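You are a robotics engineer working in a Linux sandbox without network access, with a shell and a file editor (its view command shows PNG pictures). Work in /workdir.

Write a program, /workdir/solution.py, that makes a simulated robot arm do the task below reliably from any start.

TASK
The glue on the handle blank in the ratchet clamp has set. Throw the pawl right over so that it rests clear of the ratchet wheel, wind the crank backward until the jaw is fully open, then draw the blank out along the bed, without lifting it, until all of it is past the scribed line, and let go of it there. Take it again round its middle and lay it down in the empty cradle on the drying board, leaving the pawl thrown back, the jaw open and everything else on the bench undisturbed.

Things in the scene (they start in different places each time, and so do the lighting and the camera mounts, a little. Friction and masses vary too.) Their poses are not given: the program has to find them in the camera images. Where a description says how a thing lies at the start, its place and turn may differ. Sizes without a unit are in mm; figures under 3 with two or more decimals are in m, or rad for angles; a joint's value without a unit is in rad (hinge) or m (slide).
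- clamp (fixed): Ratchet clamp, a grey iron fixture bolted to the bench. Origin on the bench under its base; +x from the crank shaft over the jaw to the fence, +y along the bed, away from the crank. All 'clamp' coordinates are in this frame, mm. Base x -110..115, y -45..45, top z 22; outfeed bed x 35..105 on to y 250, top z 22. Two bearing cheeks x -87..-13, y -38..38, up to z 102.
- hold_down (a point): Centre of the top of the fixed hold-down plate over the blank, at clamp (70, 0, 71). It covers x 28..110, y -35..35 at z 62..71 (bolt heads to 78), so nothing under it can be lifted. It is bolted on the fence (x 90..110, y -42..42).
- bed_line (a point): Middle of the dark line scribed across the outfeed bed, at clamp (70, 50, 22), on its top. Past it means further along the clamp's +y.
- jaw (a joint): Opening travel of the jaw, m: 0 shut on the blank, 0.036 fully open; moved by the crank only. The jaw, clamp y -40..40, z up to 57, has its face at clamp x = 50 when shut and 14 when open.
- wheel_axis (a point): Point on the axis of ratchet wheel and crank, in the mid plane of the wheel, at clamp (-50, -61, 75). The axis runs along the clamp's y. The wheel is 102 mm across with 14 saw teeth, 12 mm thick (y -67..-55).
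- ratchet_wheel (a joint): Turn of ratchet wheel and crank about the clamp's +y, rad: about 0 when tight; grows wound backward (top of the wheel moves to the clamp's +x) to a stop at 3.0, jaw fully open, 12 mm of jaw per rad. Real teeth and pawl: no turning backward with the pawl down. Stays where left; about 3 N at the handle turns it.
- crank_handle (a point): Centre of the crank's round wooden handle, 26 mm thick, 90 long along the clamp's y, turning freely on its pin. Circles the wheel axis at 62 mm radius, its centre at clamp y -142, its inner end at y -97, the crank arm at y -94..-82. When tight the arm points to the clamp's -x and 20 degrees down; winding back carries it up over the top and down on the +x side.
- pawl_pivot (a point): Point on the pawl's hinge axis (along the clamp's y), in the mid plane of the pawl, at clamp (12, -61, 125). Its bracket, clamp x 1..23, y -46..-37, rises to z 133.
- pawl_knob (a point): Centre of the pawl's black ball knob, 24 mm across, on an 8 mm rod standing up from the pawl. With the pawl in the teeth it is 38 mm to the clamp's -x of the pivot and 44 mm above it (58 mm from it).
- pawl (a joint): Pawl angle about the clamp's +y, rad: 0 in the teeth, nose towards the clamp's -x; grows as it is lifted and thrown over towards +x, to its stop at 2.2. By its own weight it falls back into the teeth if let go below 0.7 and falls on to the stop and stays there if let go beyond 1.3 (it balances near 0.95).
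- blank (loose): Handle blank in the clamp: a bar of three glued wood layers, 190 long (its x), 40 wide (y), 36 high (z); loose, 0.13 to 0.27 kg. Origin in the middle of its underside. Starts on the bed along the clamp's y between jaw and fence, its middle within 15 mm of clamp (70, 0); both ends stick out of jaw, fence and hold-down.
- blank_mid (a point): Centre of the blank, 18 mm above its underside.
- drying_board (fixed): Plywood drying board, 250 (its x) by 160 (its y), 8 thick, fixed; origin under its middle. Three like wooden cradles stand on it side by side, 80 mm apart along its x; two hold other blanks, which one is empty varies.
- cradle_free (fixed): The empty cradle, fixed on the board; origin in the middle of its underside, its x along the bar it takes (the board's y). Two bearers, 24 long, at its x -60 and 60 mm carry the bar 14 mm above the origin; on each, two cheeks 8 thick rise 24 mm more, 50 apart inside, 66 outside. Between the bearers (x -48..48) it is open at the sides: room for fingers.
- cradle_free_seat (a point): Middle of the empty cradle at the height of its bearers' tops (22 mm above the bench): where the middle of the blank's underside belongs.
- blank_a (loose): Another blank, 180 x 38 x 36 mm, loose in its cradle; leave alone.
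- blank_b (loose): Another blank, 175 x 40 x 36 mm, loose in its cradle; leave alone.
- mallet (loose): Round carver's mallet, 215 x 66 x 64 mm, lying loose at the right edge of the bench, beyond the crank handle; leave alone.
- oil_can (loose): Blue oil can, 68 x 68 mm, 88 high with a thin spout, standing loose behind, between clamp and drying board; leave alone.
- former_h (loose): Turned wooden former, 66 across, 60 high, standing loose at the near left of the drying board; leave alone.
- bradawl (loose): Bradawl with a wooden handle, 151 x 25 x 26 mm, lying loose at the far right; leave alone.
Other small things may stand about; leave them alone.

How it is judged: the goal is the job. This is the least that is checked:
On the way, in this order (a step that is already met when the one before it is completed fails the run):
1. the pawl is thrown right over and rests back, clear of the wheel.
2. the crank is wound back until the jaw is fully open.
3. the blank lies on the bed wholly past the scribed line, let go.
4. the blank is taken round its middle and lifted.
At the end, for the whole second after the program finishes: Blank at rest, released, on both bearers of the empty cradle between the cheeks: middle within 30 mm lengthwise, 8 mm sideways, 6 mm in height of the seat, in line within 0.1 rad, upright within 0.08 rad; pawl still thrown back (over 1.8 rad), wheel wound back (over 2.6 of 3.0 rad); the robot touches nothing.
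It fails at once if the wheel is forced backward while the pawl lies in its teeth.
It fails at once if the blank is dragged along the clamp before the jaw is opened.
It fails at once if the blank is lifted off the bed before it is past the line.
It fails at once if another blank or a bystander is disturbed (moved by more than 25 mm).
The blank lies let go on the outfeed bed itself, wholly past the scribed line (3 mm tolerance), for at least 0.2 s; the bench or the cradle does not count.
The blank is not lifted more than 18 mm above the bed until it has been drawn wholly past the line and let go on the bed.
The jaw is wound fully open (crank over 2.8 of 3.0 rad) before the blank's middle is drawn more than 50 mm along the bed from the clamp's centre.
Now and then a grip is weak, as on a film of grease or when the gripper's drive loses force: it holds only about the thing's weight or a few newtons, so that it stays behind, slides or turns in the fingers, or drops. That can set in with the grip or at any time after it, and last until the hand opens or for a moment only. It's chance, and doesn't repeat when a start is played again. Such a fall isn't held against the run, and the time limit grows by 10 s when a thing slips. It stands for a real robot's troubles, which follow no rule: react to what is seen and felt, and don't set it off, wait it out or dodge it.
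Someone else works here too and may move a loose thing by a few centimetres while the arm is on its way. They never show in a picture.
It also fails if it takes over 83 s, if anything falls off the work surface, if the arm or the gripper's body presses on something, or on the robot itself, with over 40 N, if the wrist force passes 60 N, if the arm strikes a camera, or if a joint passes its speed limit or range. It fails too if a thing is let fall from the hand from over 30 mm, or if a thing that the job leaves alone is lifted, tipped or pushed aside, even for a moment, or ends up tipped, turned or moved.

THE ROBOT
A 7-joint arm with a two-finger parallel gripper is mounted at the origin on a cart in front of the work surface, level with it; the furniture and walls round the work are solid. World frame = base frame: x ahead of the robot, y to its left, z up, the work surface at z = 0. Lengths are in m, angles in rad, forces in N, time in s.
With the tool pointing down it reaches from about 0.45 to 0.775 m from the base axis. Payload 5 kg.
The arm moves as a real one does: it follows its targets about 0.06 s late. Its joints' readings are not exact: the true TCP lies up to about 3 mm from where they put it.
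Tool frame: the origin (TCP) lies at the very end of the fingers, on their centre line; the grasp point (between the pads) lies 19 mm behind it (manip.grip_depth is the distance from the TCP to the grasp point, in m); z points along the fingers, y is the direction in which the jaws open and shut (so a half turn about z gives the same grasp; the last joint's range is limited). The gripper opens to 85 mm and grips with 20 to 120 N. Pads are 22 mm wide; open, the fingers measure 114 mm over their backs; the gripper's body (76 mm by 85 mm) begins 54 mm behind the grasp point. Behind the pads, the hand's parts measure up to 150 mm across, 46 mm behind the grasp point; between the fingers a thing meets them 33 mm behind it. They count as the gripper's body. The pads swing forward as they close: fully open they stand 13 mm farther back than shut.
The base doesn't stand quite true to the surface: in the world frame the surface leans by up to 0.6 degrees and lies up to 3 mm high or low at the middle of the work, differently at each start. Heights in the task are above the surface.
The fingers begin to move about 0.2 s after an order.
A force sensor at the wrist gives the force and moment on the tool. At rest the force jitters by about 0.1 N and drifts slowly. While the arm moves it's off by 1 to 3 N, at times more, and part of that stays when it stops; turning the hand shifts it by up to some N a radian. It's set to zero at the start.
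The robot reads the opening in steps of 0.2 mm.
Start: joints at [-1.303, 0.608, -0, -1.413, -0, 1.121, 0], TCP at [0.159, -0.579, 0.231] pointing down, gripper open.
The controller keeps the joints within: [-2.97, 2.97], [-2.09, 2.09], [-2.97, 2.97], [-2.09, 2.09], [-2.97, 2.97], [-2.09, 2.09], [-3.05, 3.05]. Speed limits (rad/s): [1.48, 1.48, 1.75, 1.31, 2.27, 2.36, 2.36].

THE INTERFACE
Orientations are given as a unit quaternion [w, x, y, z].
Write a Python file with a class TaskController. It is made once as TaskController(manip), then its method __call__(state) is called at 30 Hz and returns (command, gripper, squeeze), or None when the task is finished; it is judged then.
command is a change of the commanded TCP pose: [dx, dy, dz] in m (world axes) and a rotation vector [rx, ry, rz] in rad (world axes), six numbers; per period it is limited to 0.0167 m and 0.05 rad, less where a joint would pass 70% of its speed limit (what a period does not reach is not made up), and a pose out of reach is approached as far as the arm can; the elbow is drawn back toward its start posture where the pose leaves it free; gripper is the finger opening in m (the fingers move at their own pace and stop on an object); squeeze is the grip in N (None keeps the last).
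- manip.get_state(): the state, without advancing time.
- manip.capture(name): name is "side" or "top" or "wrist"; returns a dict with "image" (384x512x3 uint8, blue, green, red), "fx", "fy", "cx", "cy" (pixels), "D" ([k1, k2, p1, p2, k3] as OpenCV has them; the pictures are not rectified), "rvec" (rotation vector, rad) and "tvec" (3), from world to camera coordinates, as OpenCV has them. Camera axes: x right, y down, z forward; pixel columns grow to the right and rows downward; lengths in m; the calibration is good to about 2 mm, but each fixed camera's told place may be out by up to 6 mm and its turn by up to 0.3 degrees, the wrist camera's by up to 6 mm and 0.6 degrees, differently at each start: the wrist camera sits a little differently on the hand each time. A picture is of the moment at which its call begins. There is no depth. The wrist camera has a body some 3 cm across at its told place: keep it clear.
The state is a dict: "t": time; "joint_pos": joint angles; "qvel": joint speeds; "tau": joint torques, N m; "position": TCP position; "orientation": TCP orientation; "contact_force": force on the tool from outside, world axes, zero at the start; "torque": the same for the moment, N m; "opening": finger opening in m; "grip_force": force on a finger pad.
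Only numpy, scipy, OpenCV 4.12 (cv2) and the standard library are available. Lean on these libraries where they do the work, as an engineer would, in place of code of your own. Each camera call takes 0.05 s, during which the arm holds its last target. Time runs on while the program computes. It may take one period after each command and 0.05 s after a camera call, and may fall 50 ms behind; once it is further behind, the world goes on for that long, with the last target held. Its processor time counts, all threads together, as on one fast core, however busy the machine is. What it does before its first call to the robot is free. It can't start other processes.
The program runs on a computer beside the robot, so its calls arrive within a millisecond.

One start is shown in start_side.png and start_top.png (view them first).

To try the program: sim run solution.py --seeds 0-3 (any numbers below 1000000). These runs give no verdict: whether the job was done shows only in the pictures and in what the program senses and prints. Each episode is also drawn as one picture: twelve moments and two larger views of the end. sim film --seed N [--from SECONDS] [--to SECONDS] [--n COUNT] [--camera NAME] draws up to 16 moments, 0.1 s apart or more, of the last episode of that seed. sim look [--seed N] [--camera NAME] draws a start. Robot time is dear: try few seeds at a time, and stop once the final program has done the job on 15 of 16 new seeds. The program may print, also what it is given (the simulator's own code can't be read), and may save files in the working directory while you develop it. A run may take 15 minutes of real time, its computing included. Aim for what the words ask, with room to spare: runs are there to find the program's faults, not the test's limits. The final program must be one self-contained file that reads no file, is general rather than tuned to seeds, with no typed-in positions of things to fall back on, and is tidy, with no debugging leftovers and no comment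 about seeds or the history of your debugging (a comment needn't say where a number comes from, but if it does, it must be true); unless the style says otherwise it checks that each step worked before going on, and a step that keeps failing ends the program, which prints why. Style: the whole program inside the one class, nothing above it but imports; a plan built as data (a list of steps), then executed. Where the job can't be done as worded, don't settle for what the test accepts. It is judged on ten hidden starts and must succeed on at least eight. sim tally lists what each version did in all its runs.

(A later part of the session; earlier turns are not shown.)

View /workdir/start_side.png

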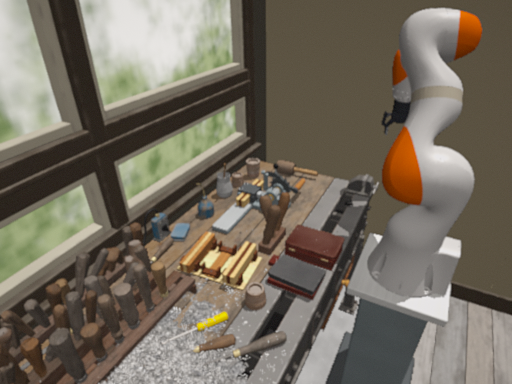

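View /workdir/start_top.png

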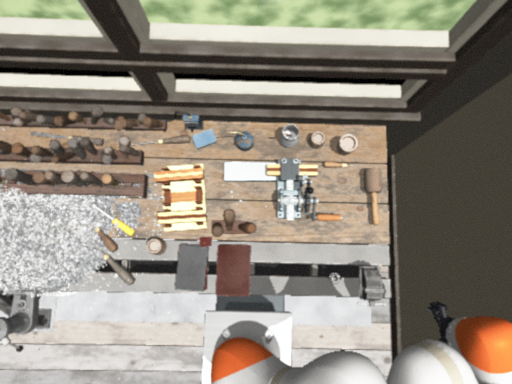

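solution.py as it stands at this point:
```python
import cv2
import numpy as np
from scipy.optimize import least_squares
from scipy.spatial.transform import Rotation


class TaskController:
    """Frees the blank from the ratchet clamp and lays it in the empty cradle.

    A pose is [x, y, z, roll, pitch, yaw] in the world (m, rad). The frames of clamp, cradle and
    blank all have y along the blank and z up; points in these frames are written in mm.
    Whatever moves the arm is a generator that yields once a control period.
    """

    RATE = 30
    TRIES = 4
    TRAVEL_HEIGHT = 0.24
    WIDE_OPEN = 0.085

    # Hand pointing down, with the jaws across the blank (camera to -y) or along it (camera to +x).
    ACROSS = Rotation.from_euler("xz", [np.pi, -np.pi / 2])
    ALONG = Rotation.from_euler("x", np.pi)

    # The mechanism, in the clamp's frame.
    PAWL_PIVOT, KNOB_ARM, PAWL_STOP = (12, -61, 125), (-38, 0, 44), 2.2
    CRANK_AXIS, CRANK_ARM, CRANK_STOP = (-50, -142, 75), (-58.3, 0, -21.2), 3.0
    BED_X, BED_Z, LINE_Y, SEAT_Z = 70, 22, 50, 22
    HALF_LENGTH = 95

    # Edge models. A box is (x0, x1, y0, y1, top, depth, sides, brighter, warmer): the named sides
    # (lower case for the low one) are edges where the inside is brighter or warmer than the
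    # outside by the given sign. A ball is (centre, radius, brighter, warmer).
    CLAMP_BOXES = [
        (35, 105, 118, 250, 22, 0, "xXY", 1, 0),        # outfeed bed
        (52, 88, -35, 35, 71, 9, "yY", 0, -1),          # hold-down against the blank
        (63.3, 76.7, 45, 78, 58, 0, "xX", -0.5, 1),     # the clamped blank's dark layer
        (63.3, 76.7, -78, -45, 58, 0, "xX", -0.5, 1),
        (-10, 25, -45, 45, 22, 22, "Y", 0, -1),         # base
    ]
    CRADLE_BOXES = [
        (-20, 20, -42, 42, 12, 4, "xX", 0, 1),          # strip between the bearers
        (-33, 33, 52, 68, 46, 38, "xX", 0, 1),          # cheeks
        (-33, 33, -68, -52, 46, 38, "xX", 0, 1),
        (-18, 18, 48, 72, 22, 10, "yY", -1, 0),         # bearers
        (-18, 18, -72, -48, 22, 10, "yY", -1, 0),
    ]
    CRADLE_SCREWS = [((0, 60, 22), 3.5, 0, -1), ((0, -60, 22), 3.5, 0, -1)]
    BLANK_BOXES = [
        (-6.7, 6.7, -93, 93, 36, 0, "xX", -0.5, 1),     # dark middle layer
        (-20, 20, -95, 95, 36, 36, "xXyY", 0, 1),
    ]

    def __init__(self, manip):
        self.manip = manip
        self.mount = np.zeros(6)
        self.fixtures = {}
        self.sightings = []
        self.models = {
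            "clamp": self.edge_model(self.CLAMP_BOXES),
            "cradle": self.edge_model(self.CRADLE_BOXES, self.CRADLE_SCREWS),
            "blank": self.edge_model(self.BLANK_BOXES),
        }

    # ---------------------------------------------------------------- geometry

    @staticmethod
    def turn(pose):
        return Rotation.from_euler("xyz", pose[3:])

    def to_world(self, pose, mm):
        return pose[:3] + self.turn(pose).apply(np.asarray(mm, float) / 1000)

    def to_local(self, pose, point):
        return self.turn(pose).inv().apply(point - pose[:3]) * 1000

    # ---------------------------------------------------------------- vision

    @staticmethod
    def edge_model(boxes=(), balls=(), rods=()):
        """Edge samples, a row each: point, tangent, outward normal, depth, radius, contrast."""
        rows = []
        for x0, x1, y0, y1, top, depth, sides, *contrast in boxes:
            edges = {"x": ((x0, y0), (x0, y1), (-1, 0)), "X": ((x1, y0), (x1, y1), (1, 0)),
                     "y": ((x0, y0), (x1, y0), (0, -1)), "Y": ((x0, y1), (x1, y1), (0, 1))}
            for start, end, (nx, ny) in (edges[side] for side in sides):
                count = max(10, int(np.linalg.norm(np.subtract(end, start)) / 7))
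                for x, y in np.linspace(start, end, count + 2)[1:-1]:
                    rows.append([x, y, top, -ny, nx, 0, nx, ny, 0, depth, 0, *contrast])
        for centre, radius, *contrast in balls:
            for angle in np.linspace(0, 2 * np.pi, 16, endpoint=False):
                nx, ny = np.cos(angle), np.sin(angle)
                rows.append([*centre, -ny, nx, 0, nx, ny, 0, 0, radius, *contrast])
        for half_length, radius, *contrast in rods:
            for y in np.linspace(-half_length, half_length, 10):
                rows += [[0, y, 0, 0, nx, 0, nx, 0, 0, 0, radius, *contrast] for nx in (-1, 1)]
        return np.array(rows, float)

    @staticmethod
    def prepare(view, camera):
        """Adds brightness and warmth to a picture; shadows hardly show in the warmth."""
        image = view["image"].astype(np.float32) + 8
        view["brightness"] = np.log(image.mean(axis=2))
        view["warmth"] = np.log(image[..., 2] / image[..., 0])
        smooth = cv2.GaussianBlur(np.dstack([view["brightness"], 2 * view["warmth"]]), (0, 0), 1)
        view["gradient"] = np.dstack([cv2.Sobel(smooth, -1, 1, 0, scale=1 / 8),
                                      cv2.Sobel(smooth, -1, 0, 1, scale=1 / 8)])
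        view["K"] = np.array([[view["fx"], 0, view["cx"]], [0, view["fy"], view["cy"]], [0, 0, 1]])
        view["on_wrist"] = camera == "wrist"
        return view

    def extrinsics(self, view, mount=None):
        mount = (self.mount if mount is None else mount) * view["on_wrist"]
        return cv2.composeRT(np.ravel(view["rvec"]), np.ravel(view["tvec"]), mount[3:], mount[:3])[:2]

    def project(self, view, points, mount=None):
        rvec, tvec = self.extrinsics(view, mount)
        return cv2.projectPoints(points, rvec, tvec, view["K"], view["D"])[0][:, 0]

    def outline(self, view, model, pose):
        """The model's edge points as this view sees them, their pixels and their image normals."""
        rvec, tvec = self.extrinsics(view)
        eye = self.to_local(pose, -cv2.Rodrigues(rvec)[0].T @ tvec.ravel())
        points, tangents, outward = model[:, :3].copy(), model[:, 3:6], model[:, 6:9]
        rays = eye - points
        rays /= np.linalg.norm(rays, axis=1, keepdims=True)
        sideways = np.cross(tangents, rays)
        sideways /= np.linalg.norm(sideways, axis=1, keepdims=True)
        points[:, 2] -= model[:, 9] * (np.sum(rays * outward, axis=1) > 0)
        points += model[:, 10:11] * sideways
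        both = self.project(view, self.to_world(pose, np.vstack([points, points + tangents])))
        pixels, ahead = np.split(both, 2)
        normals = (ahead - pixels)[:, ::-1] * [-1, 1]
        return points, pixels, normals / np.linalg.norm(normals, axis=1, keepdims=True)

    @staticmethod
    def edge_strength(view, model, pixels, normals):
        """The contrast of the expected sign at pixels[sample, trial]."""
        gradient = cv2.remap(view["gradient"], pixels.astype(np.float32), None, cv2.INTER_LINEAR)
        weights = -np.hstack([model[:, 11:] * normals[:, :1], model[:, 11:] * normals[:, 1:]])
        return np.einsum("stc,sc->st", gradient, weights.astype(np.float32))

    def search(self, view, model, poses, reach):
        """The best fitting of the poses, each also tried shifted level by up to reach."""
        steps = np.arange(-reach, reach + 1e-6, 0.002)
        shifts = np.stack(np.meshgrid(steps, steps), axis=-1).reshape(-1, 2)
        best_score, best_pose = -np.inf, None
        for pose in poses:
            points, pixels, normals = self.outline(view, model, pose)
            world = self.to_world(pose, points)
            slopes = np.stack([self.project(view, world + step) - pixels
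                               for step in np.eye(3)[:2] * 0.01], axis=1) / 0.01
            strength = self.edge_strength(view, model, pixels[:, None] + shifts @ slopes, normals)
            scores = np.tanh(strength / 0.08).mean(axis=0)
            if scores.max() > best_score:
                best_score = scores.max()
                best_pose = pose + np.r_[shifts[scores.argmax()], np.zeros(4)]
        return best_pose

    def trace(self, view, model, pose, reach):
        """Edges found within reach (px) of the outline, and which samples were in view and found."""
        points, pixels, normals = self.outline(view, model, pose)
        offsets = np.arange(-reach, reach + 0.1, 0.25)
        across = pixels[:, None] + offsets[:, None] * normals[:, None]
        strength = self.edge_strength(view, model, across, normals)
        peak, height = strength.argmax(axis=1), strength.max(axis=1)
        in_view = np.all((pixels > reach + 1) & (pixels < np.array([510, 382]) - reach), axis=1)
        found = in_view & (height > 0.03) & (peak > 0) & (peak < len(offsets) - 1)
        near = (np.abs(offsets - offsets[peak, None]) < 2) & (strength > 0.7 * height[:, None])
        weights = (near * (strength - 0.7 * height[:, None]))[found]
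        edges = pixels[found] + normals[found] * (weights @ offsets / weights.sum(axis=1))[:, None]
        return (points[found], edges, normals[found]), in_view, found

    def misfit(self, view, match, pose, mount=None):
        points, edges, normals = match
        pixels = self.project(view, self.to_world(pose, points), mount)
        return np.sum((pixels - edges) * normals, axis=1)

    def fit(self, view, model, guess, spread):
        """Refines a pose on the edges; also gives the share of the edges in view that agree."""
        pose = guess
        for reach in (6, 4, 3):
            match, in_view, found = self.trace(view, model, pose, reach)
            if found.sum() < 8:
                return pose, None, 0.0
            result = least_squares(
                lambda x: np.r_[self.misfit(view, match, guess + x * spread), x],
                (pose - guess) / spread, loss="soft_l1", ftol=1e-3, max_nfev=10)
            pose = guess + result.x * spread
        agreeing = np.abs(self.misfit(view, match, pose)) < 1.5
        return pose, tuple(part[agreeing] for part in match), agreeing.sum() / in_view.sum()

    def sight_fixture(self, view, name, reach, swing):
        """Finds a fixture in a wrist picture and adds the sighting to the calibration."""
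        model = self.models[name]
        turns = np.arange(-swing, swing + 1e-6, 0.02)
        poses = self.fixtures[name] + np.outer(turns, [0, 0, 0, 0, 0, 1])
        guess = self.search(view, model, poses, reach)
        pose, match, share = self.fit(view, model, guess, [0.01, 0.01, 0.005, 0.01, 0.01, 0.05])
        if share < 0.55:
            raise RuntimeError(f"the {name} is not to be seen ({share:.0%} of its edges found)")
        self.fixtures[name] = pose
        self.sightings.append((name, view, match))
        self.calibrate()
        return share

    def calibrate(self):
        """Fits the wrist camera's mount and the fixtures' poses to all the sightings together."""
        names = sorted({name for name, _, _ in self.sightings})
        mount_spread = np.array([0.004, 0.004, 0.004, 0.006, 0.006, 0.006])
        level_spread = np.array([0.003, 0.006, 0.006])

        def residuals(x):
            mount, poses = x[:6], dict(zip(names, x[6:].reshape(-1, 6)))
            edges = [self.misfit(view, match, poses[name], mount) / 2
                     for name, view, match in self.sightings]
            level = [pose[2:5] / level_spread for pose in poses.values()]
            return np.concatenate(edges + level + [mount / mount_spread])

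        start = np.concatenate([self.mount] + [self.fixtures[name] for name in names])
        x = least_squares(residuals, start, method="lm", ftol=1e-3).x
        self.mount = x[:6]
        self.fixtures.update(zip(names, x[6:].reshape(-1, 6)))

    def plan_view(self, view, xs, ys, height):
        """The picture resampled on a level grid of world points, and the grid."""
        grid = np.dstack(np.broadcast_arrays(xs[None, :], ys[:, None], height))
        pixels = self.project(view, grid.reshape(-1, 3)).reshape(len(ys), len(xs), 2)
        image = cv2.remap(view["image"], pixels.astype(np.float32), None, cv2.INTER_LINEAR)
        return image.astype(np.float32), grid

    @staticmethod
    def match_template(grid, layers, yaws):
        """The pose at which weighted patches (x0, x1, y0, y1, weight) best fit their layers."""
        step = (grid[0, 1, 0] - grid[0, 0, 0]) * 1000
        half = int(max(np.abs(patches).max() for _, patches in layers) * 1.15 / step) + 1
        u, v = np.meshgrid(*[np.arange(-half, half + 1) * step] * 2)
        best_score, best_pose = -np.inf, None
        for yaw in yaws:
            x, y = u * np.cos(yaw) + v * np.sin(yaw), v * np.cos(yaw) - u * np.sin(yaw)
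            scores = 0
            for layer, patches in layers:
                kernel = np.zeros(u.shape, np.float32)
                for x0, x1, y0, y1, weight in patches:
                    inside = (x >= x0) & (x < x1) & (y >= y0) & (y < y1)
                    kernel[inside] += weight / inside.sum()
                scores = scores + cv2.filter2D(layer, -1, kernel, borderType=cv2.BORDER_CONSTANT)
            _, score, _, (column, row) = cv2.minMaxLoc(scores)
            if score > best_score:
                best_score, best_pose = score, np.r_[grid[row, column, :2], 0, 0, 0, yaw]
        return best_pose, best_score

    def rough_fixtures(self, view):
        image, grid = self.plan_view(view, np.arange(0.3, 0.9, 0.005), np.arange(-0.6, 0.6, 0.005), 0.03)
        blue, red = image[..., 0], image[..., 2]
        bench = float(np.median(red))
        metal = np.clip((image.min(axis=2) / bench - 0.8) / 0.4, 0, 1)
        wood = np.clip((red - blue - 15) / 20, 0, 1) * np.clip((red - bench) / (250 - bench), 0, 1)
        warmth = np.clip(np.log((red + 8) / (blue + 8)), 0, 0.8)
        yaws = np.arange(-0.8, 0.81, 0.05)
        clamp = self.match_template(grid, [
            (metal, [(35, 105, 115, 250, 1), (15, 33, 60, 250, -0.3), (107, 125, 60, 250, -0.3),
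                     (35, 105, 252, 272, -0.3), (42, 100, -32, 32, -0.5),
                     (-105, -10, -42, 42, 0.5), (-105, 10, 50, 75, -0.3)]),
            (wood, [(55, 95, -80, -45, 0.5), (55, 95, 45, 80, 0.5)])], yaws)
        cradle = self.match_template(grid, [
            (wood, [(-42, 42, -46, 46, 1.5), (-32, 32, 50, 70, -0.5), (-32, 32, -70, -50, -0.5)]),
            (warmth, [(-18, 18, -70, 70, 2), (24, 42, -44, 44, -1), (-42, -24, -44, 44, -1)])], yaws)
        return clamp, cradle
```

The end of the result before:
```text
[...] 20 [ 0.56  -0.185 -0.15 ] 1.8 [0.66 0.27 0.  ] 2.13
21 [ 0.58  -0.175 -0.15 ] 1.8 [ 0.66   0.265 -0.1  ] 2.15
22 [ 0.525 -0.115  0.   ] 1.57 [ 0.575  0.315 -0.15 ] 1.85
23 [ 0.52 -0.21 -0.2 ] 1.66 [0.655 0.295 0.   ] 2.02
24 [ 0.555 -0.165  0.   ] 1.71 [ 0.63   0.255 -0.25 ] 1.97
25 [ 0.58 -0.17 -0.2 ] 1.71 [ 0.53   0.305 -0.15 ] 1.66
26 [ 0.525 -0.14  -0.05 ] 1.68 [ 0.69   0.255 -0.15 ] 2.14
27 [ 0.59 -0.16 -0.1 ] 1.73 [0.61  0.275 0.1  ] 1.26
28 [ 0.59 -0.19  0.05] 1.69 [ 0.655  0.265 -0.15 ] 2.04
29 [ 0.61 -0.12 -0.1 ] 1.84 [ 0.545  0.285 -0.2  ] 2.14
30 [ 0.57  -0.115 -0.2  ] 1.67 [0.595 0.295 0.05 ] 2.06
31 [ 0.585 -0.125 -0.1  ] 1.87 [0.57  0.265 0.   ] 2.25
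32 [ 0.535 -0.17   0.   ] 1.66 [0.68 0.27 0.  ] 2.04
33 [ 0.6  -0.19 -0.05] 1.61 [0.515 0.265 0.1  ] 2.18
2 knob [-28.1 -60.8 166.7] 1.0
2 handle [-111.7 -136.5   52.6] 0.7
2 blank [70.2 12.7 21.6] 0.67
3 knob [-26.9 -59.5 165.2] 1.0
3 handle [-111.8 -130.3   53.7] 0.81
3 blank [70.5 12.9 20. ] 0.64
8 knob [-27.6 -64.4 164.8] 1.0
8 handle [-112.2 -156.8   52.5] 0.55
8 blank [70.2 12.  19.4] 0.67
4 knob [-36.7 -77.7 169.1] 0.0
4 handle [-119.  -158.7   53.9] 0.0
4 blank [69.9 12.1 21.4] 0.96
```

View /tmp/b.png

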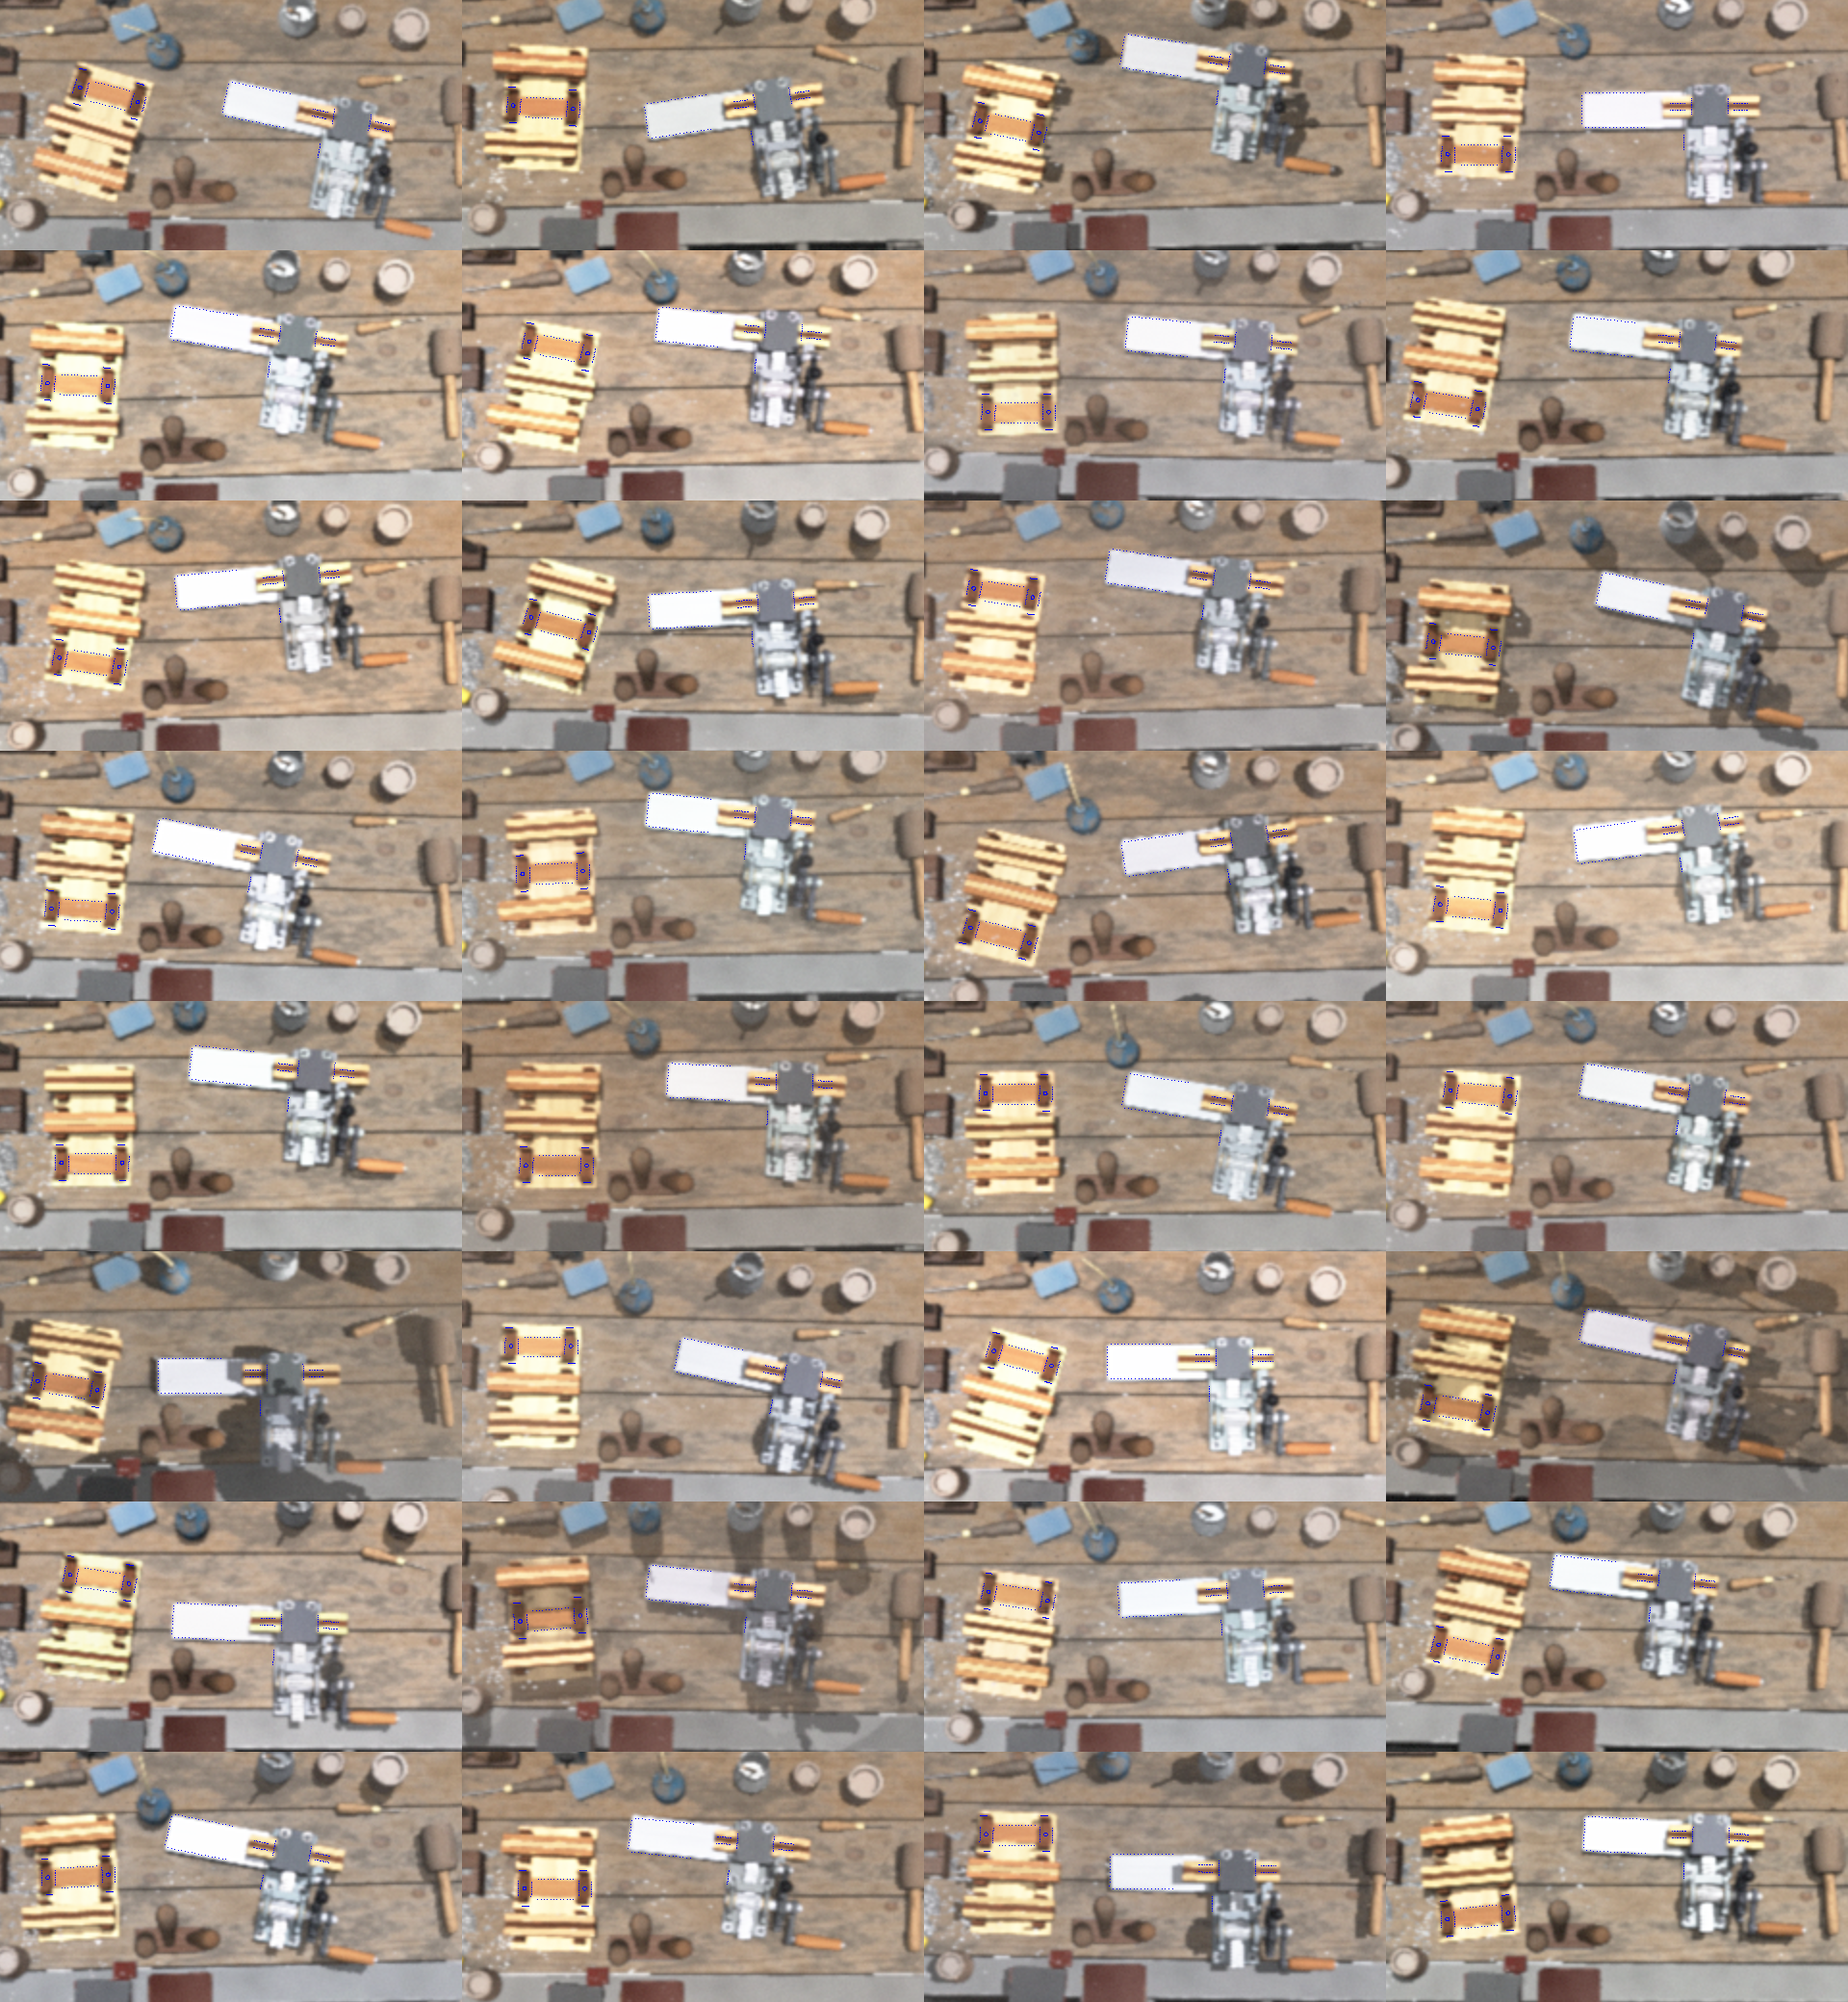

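```bash
cd /workdir; python3 - <<'E'
s=open('solution.py').read()
i=s.index('    def __init__'); j=s.index('    # ---------------------------------------------------------------- geometry')
s=s[:i]+'''    def __init__(self, manip):
        self.manip = manip
        self.models = {
            "clamp": self.edge_model(self.CLAMP_BOXES),
            "cradle": self.edge_model(self.CRADLE_BOXES, self.CRADLE_SCREWS),
            "blank": self.edge_model(self.BLANK_BOXES),
            "nose": self.edge_model(self.NOSE_BOXES),
            "knob": self.edge_model(balls=[((0, 0, 0), 12, -1, 0)]),
            "handle": self.edge_model([(-7, 7, -45, 45, 9, 18, "yY", 0, 1)], rods=[(28, 12.5, 0, 1)]),
        }
        self.mount = np.zeros(6)        # correction to the wrist camera's told place and turn
        self.fixtures = {}
        self.sightings = []
        self.blank = None
        self.in_hand = None
        self.state = None
        self.goal = self.sent = None    # TCP (position, rotation): wanted, and commanded so far
        self.opening, self.squeeze = self.WIDE_OPEN, 20
        self.force_zero = np.zeros(3)

        # Each step: name, action, check, and the step to go on from if either of them fails.
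        self.plan = [
            ("find the fixtures", self.find_fixtures, None, "find the fixtures"),
            ("survey the bench", self.survey, None, "find the fixtures"),
            ("throw the pawl", self.throw_pawl, self.check_pawl, "throw the pawl"),
            ("wind the crank", self.wind_crank, self.check_crank, "wind the crank"),
            ("draw the blank", self.draw_blank, self.check_drawn, "draw the blank"),
            ("take the blank", self.take_blank, self.check_held, "take the blank"),
            ("lay the blank down", self.lay_blank, self.check_laid, "take the blank"),
        ]
        self.program = self.execute()

    def __call__(self, state):
        self.state = state
        if self.goal is None:
            self.goal = self.sent = self.tcp()
        if next(self.program, "finished") == "finished":
            return None
        shift, turn = self.difference(self.goal, self.sent)
        self.sent = self.goal
        return np.r_[shift, turn], self.opening, self.squeeze

    def execute(self):
        names = [step[0] for step in self.plan]
        failures = dict.fromkeys(names, 0)
        index = 0
        while index < len(self.plan):
            name, action, check, resume = self.plan[index]
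            try:
                yield from action()
                if check:
                    yield from check()
                index += 1
            except RuntimeError as trouble:
                failures[name] += 1
                print(f"{self.state['t']:.1f} s: could not {name}: {trouble}")
                yield from self.let_go()
                if failures[name] >= self.TRIES:
                    print(f"Giving up: failed {self.TRIES} times to {name}.")
                    return
                index = names.index(resume)
        print(f"Done after {self.state['t']:.1f} s.")

    # ---------------------------------------------------------------- the steps

    def find_fixtures(self):
        """Rough poses of the clamp and the empty cradle, from the top camera."""
        view = yield from self.look("top")
        (clamp, clamp_score), (cradle, cradle_score) = self.rough_fixtures(view)
        if min(clamp_score, cradle_score) < 0.8:
            raise RuntimeError("the top camera does not show both the clamp and an empty cradle")
        self.fixtures = {"clamp": clamp, "cradle": cradle}
        self.sightings = []

    def survey(self):
        """Wrist pictures with the hand turned and tilted, which also calibrate the camera's mount."""
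        tilted = Rotation.from_euler("x", -0.45) * self.ACROSS
        stations = [
            ("clamp", (30, -20, 280), self.ACROSS, 0.03, 0.14),
            ("cradle", (20, 20, 250), self.ACROSS, 0.034, 0.36),
            ("clamp", (70, 150, 250), tilted, 0.016, 0.04),
            ("clamp", self.PAWL_VIEW, self.ALONG, 0.016, 0.04),
        ]
        for name, place, hand, reach, swing in stations:
            yield from self.move_in(self.fixtures[name], place, hand)
            self.sight_fixture((yield from self.look()), name, reach, swing)

    def throw_pawl(self):
        """Pinches the knob along the hinge and carries it well past the balance."""
        clamp = self.fixtures["clamp"]
        angle = yield from self.read_pawl()
        if angle > self.PAWL_STOP - 0.2:
            return
        self.opening = 0.06
        grip = self.swung(self.PAWL, angle) - (0, 0, 12)
        yield from self.move_in(clamp, grip + (0, 0, 45), self.ALONG)
        yield from self.come_down(self.to_world(clamp, grip))
        yield from self.close_on("knob", 0.024, 20)
        yield from self.swing(self.PAWL, angle, 1.8, 0.9)
        yield from self.let_go()

    def check_pawl(self):
        angle = yield from self.read_pawl()
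        if angle < self.PAWL_STOP - 0.2:
            raise RuntimeError(f"the pawl rests at {angle:.2f} rad")

    def wind_crank(self):
        """Carries the handle round its circle, the last bit slowly until the stop is felt."""
        clamp = self.fixtures["clamp"]
        angle = yield from self.read_crank()
        self.opening = 0.06
        grip = self.swung(self.CRANK, angle) - (0, 0, 17)
        yield from self.move_in(clamp, (*grip[:2], 190), self.ACROSS)
        yield from self.move_in(clamp, grip + (0, 0, 45), self.ACROSS)
        yield from self.come_down(self.to_world(clamp, grip))
        yield from self.close_on("handle", 0.026, 40)
        near_stop = max(angle, self.CRANK_STOP - 0.2)
        if (yield from self.swing(self.CRANK, angle, near_stop, 0.9)):
            yield from self.swing(self.CRANK, near_stop, self.CRANK_STOP + 0.2, 0.25, limit=10)
        yield from self.let_go()

    def check_crank(self):
        angle = yield from self.read_crank()
        if angle < self.CRANK_STOP - 0.12:
            raise RuntimeError(f"the crank stands at {angle:.2f} rad")

    def draw_blank(self):
        """Takes the blank by its front end and slides it along the bed."""
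        clamp = self.fixtures["clamp"]
        yield from self.move_in(clamp, self.BED_VIEW, self.ACROSS)
        along_bed = [self.placed(clamp, (self.BED_X, y, self.BED_Z)) for y in range(-15, 200, 40)]
        self.blank = self.find_blank((yield from self.look()), "nose", along_bed, 0.024, 0.1)
        self.blank[3:] = clamp[3:]
        yield from self.reach_blank("nose", self.HALF_LENGTH - 17)
        yield from self.close_on("blank", 0.04, 40)
        middle = self.to_local(clamp, self.blank[:3])
        travel = (self.BED_X - 3 - middle[0], self.LINE_Y + 18 + self.HALF_LENGTH - middle[1], 0)
        start, shift = self.goal[0], self.turn(clamp).apply(travel) / 1000
        across_bed = self.turn(clamp).apply([[1, 0, 0], [0, 0, 1]])
        drawn = yield from self.follow(lambda s: start + s * shift, np.linalg.norm(shift) / 0.09,
                                       soft=lambda s: across_bed,
                                       stop=lambda s: np.linalg.norm(self.force()) > 25)
        if not drawn:
            raise RuntimeError("the blank jams")
        yield from self.wait(0.1)
        self.blank[:3] += shift
        yield from self.let_go()

    def check_drawn(self):
        yield from self.move_in(self.blank, (0, 0, 130), self.ACROSS)
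        self.blank = self.find_blank((yield from self.look()), "blank", [self.blank], 0.04, 0.2)
        if not self.past_line():
            raise RuntimeError("the blank is not wholly past the line")

    def take_blank(self):
        yield from self.reach_blank("blank", 0)
        yield from self.close_on("blank", 0.04, 60)
        self.in_hand = yield from self.read_hold()
        yield from self.move(self.goal[0] + (0, 0, 0.025))

    def check_held(self):
        yield from self.read_hold()

    def lay_blank(self):
        cradle = self.fixtures["cradle"]
        yield from self.move(np.r_[self.goal[0][:2], self.TRAVEL_HEIGHT])
        yield from self.move_in(cradle, (0, 0, 1000 * self.TRAVEL_HEIGHT), self.ACROSS)
        yield from self.move_in(cradle, (0, 0, self.SEAT_Z + self.GRIP_HEIGHT + 35), self.ACROSS)
        yield from self.read_hold()
        yield from self.tare()
        for height, speed in ((7, 0.025), (-8, 0.012)):
            target = self.to_world(cradle, (0, 0, self.SEAT_Z + self.GRIP_HEIGHT + height))
            if not (yield from self.feel_to(target, speed, 5)):
                break
        self.blank = self.placed(cradle, (0, 0, self.SEAT_Z))
        yield from self.let_go()

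    def check_laid(self):
        cradle = self.fixtures["cradle"]
        yield from self.move_in(cradle, (0, 0, 200), self.ACROSS)
        self.blank = self.find_blank((yield from self.look()), "blank", [self.blank], 0.03, 0.1)
        error = self.to_local(cradle, self.blank[:3]) - (0, 0, self.SEAT_Z)
        if np.any(np.abs(error) > (7, 20, 6)):
            raise RuntimeError(f"the blank lies {np.round(error)} mm off the seat")

    # ---------------------------------------------------------------- parts of steps

    def read_pawl(self):
        yield from self.move_in(self.fixtures["clamp"], self.PAWL_VIEW, self.ALONG)
        return self.find_angle((yield from self.look()), "knob", self.PAWL, self.PAWL_STOP)

    def read_crank(self):
        yield from self.move_in(self.fixtures["clamp"], self.CRANK_VIEW, self.ACROSS)
        return self.find_angle((yield from self.look()), "handle", self.CRANK, self.CRANK_STOP)

    def read_hold(self):
        view = yield from self.look()
        position, rotation = self.tcp()
        hand = np.r_[position, (rotation * self.ACROSS.inv()).as_euler("xyz")]
        guess = self.placed(hand, (0, 0, -self.GRIP_HEIGHT))
        guess = self.search(view, self.models["blank"], [guess], 0.004)
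        pose, _, share = self.fit(view, self.models["blank"], guess, [0.003, 0.001, 0.005, 0.05, 0.005, 0.02])
        return np.r_[self.to_local(hand, pose[:3]), pose[3:] - hand[3:], share]

    def past_line(self):
        corners = self.to_world(self.blank, [(x, -self.HALF_LENGTH, 0) for x in (-20, 20)])
        return self.to_local(self.fixtures["clamp"], corners)[:, 1].min() > self.LINE_Y + 3

    def reach_blank(self, model, along):
        """Brings the open fingers down round the blank, looking again on the way in case it moves."""
        for _ in range(self.TRIES):
            yield from self.move_in(self.blank, (0, along, 100), self.ACROSS)
            expected = self.blank
            self.blank = self.find_blank((yield from self.look()), model, [expected], 0.04, 0.2)
            if np.linalg.norm(self.blank[:2] - expected[:2]) < 0.008:
                break
        else:
            raise RuntimeError("the blank does not lie still")
        if model == "nose":
            self.blank[3:] = expected[3:]
        yield from self.move_in(self.blank, (0, along, 45), self.ACROSS)
        yield from self.come_down(self.to_world(self.blank, (0, along, self.GRIP_HEIGHT)))

    def swing(self, crank, start, end, rate, limit=20):
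        """Carries a held lever round its axis, yielding along its radius; False if it is stopped."""
        clamp = self.fixtures["clamp"]
        offset = self.goal[0] - self.to_world(clamp, self.swung(crank, start))
        axis = self.turn(clamp).apply([0, 1, 0])

        def path(s):
            return self.to_world(clamp, self.swung(crank, start + s * (end - start))) + offset

        def radial(s):
            arm = path(s) - offset - self.to_world(clamp, crank[0])
            return arm / np.linalg.norm(arm)

        return (yield from self.follow(path, (end - start) / rate,
                                       soft=lambda s: np.array([radial(s), axis]),
                                       stop=lambda s: self.force() @ np.cross(radial(s), axis) > limit))

    # ---------------------------------------------------------------- hand and arm

    def tcp(self):
        return (np.array(self.state["position"]),
                Rotation.from_quat(self.state["orientation"], scalar_first=True))

    def force(self):
        return self.state["contact_force"] - self.force_zero

    def wait(self, seconds):
        for _ in range(round(seconds * self.RATE)):
            yield

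    def tare(self):
        readings = []
        for _ in range(3):
            yield
            readings.append(self.state["contact_force"])
        self.force_zero = np.mean(readings, axis=0)

    def look(self, camera="wrist"):
        yield
        return self.prepare(self.manip.capture(camera), camera)

    def follow(self, path, duration, soft=None, stop=None, ramp=0.25):
        """Runs path(s) from 0 to 1, giving way to forces along soft(s); False if stop(s) ends it."""
        speeds = np.convolve(np.ones(max(1, round(duration * self.RATE))),
                             np.hanning(round(ramp * self.RATE) + 2)[1:-1])
        given = np.zeros(3)
        for s in np.cumsum(speeds) / speeds.sum():
            if self.held and abs(self.state["opening"] - self.held[1]) > 0.008:
                raise RuntimeError(f"the {self.held[0]} has slipped from the fingers")
            if stop and stop(s):
                return False
            if soft:
                load = soft(s) @ self.force()
                given += soft(s).T @ np.clip(load - np.clip(load, -3, 3), -20, 20) * self.GIVE
            target = path(s)
            position, rotation = target if isinstance(target, tuple) else (target, self.goal[1])
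            self.goal = position + given, rotation
            yield
        return True

    def move(self, position, rotation=None, speed=0.3):
        """A straight move through free space, repeated if the joints' speed limits cut it short."""
        target = position, self.goal[1] if rotation is None else rotation
        for _ in range(3):
            start = self.goal
            shift, turn = self.difference(target, start)
            duration = max(np.linalg.norm(shift) / speed, np.linalg.norm(turn) / 1.2)
            if duration < 0.002:
                return
            clear = yield from self.follow(
                lambda s: (start[0] + s * shift, Rotation.from_rotvec(s * turn) * start[1]), duration,
                stop=lambda s: np.linalg.norm(self.state["contact_force"]) > 30, ramp=0.4)
            if not clear:
                raise RuntimeError("the hand has run into something")
            yield from self.wait(0.13)
            shift, turn = self.difference(target, self.tcp())
            if np.linalg.norm(shift) < 0.001 and np.linalg.norm(turn) < 0.004:
                return
            self.goal = self.sent = self.tcp()
        if np.linalg.norm(shift) > 0.01:
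            raise RuntimeError("the arm cannot reach the place")

    def move_in(self, frame, mm, hand):
        yield from self.move(self.to_world(frame, mm), self.turn(frame) * hand)

    def feel_to(self, position, speed, limit):
        """A slow straight move; False if it is ended by a force against it."""
        start = self.goal[0]
        shift = position - start
        length = np.linalg.norm(shift)
        return (yield from self.follow(lambda s: start + s * shift, length / speed,
                                       stop=lambda s: -self.force() @ shift > limit * length))

    def come_down(self, position):
        yield from self.tare()
        if not (yield from self.feel_to(position, 0.07, 8)):
            raise RuntimeError("the fingers have landed on something")
        yield from self.wait(0.1)

    def close_on(self, thing, width, squeeze):
        """Shuts the fingers, letting a fixed thing centre the hand between them."""
        yield from self.tare()
        self.opening, self.squeeze = 0.0, squeeze
        jaw_axis = self.goal[1].apply([[0, 1, 0]])
        openings = []

        def settled(_):
            openings.append(self.state["opening"])
            return len(openings) > 14 and np.ptp(openings[-6:]) < 0.0005

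        start = self.goal[0]
        yield from self.follow(lambda s: start, 2.5, soft=lambda s: jaw_axis, stop=settled)
        if abs(openings[-1] - width) > 0.005:
            raise RuntimeError(f"the fingers shut to {1000 * openings[-1]:.0f} mm, not on the {thing}")
        self.held = thing, openings[-1]

    def let_go(self):
        """Opens the fingers clear of what they hold and draws them up out of reach of it."""
        self.held = None
        self.opening = min(self.WIDE_OPEN, max(self.state["opening"] + 0.018, 0.055))
        for _ in range(self.RATE):
            yield
            if self.state["opening"] > self.opening - 0.003:
                break
        yield from self.move(self.goal[0] + (0, 0, 0.06))
        self.opening = self.WIDE_OPEN

'''+s[j:]
s=s.replace('''    # ---------------------------------------------------------------- vision
''','''    def placed(self, pose, mm):
        return np.r_[self.to_world(pose, mm), pose[3:]]

    @staticmethod
    def swung(crank, angle):
        """Where the end of a lever (pivot, arm at zero) is when it is turned about the clamp's y."""
        return crank[0] + Rotation.from_euler("y", angle).apply(crank[1])

    @staticmethod
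    def difference(target, start):
        return target[0] - start[0], (target[1] * start[1].inv()).as_rotvec()

    # ---------------------------------------------------------------- vision
''')
s=s.replace('''    def sight_fixture(''','''    def find_angle(self, view, name, crank, stop):
        """The angle of the pawl or the crank, from where its knob or handle is seen."""
        clamp, model = self.fixtures["clamp"], self.models[name]
        angles = np.arange(-0.1, stop + 0.1, 0.015)
        poses = np.array([self.placed(clamp, self.swung(crank, angle)) for angle in angles])
        seen = self.search(view, model, poses, 0.002)
        seen, _, share = self.fit(view, model, seen, [0.003, 0.003, 0.0001, 0.001, 0.001, 0.01])
        if share < 0.5:
            raise RuntimeError(f"the {name} is not to be seen")
        gaps = self.project(view, poses[:, :3].copy()) - self.project(view, seen[None, :3])
        nearby = np.linalg.norm(poses[:, :3] - seen[:3], axis=1) < 0.008
        return angles[nearby][np.linalg.norm(gaps[nearby], axis=1).argmin()]

    def find_blank(self, view, name, guesses, reach, swing):
        """The pose of the blank lying at the guesses' height, within reach and swing of one."""
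        model = self.models[name]
        poses = [turned for guess in guesses for turned in self.fan(guess, swing)]
        pose, _, share = self.fit(view, model, self.search(view, model, poses, reach),
                                  [0.005, 0.005, 0.0003, 0.001, 0.001, 0.05])
        if share < 0.6:
            raise RuntimeError(f"the blank is not to be seen ({share:.0%} of its edges found)")
        return pose

    @staticmethod
    def fan(pose, swing):
        return pose + np.outer(np.arange(-swing, swing + 1e-6, 0.02), [0, 0, 0, 0, 0, 1])

    def sight_fixture(''')
s=s.replace('''        turns = np.arange(-swing, swing + 1e-6, 0.02)
        poses = self.fixtures[name] + np.outer(turns, [0, 0, 0, 0, 0, 1])
        guess = self.search(view, model, poses, reach)''','''        guess = self.search(view, model, self.fan(self.fixtures[name], swing), reach)''')
s=s.replace('''    PAWL_PIVOT, KNOB_ARM, PAWL_STOP = (12, -61, 125), (-38, 0, 44), 2.2
    CRANK_AXIS, CRANK_ARM, CRANK_STOP = (-50, -142, 75), (-58.3, 0, -21.2), 3.0
''','''    PAWL, PAWL_STOP = ((12, -61, 125), (-38, 0, 44)), 2.2
    CRANK, CRANK_STOP = ((-50, -142, 75), (-58.3, 0, -21.2)), 3.0
    PAWL_VIEW, CRANK_VIEW, BED_VIEW = (0, -40, 260), (40, -142, 240), (70, 110, 240)
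''').replace("    HALF_LENGTH = 95\n","    HALF_LENGTH, GRIP_HEIGHT = 95, 7\n").replace("    WIDE_OPEN = 0.085\n","    WIDE_OPEN = 0.085\n    GIVE = 1.5e-5\n")
s=s.replace('''    def __init__(self, manip):''','''    NOSE_BOXES = [
        (-6.7, 6.7, 55, 93, 36, 0, "xX", -0.5, 1),
        (-20, 20, 55, 95, 36, 36, "xXY", 0, 1),
    ]

    def __init__(self, manip):''').replace("        self.in_hand = None\n","        self.held = self.in_hand = None\n")
open('solution.py','w').write(s)
E
cat > dev/wrap.py <<'E'


import pickle, glob, time, functools
Base = TaskController
class TaskController(Base):
    def __init__(s, m):
        np.set_printoptions(precision=3, suppress=True, linewidth=200)
        s.log=[]; s.pics=[]; s.ev=[]; s.phase=''
        s.path=f'dev/data/r{len(glob.glob("dev/data/r*.pkl")):03d}_{int(time.time()*1000)%100000}.pkl'; open(s.path,'wb').close()
        super().__init__(m)
        def wrap(f):
            def g():
                s.phase=f.__name__; s.ev.append((s.state['t'],s.phase)); return (yield from f())
            return g if f else None
        s.plan=[tuple(wrap(x) if callable(x) else x for x in st) for st in s.plan]
    def __call__(s, st):
        try: out=super().__call__(st)
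        except Exception:
            s.dump(); raise
        s.log.append(dict(st,goal=s.goal[0].copy(),phase=s.phase,zero=s.force_zero.copy(),cmd=s.opening))
        if out is None or len(s.log)%150==0 or (st['t']>81 and len(s.log)%20==0): s.dump()
        if out is None: print(s.path, ' '.join(f'{p}@{t:.0f}' for t,p in s.ev))
        return out
    def dump(s):
        pickle.dump(dict(log=s.log,pics=s.pics,mount=s.mount,fixtures=s.fixtures,ev=s.ev),open(s.path,'wb'))
    def look(s, camera='wrist'):
        v=yield from super().look(camera)
        s.pics.append({k:v[k] for k in ('image','fx','fy','cx','cy','D','rvec','tvec')}|dict(name=camera,st=s.state,phase=s.phase,fits=[])); return v
    def fit(s, view, model, *a):
        r=super().fit(view, model, *a); n=[k for k,m in s.models.items() if m is model][0]
        s.pics[-1]['fits'].append((n,r[0].copy(),r[2],s.mount.copy())); return r
    def say(s,*a): print(f"  {s.state['t']:.1f}",*a)
    def survey(s):
        yield from super().survey(); s.say('mount',s.mount*1e3,{k:v*1e3 for k,v in s.fixtures.items()},[round(float(p['fits'][0][2]),2) for p in s.pics if p['fits']])
    def find_angle(s,v,n,*a):
        r=super().find_angle(v,n,*a); s.say(n,round(r,3),round(s.pics[-1]['fits'][-1][2],2)); return r
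    def find_blank(s,v,n,*a):
        r=super().find_blank(v,n,*a); f=min(s.fixtures.values(),key=lambda f:np.linalg.norm(s.to_world(f,(0,100,0))[:2]-r[:2]))
        s.say(n,s.to_local(f,r[:3]).round(1),(r-f)[3:],round(s.pics[-1]['fits'][-1][2],2)); return r
    def read_hold(s,*a):
        r=yield from super().read_hold(*a); s.say('hold',r); return r
E
cat > dev/run.sh <<'E'
cd /workdir; cat solution.py dev/wrap.py > dev/logged.py; sim run dev/logged.py --seeds $1
E
bash dev/run.sh 0
```

```text
seed 0: ran (36.03 s, 0.7 s of it while the program computed)
  peaks (forces smoothed over 0.04 s; joint_speed as a share of its limit): {'wrist_N': 25.59, 'joint_speed': 0.7}
  printed:
      9.3 mount [ 3.048  1.025  0.842 -8.169 -4.728  6.522] {'clamp': array([ 524.214, -231.597,    1.798,    3.631,   -0.945, -218.594]), 'cradle': array([ 655.516,  235.809,    1.319,    2.894,    0.078, -284.979])} [1.0, 0.99, 0.88, 0.99]
      9.9 knob -0.055 1.0
      16.9 knob 2.12 0.88
      18.8 handle 0.065 0.75
    29.2 s: could not wind the crank: the handle is not to be seen
    30.8 s: could not wind the crank: the handle is not to be seen
    32.3 s: could not wind the crank: the handle is not to be seen
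    33.9 s: could not wind the crank: the handle is not to be seen
    Giving up: failed 4 times to wind the crank.
    dev/data/r000_84052.pkl find_fixtures@0 survey@0 throw_pawl@9 check_pawl@16 wind_crank@17 check_crank@28 wind_crank@30 wind_crank@32 wind_crank@33
seed 0 drawn, picture: /workdir/pics/film_3_0.png
1 run
```

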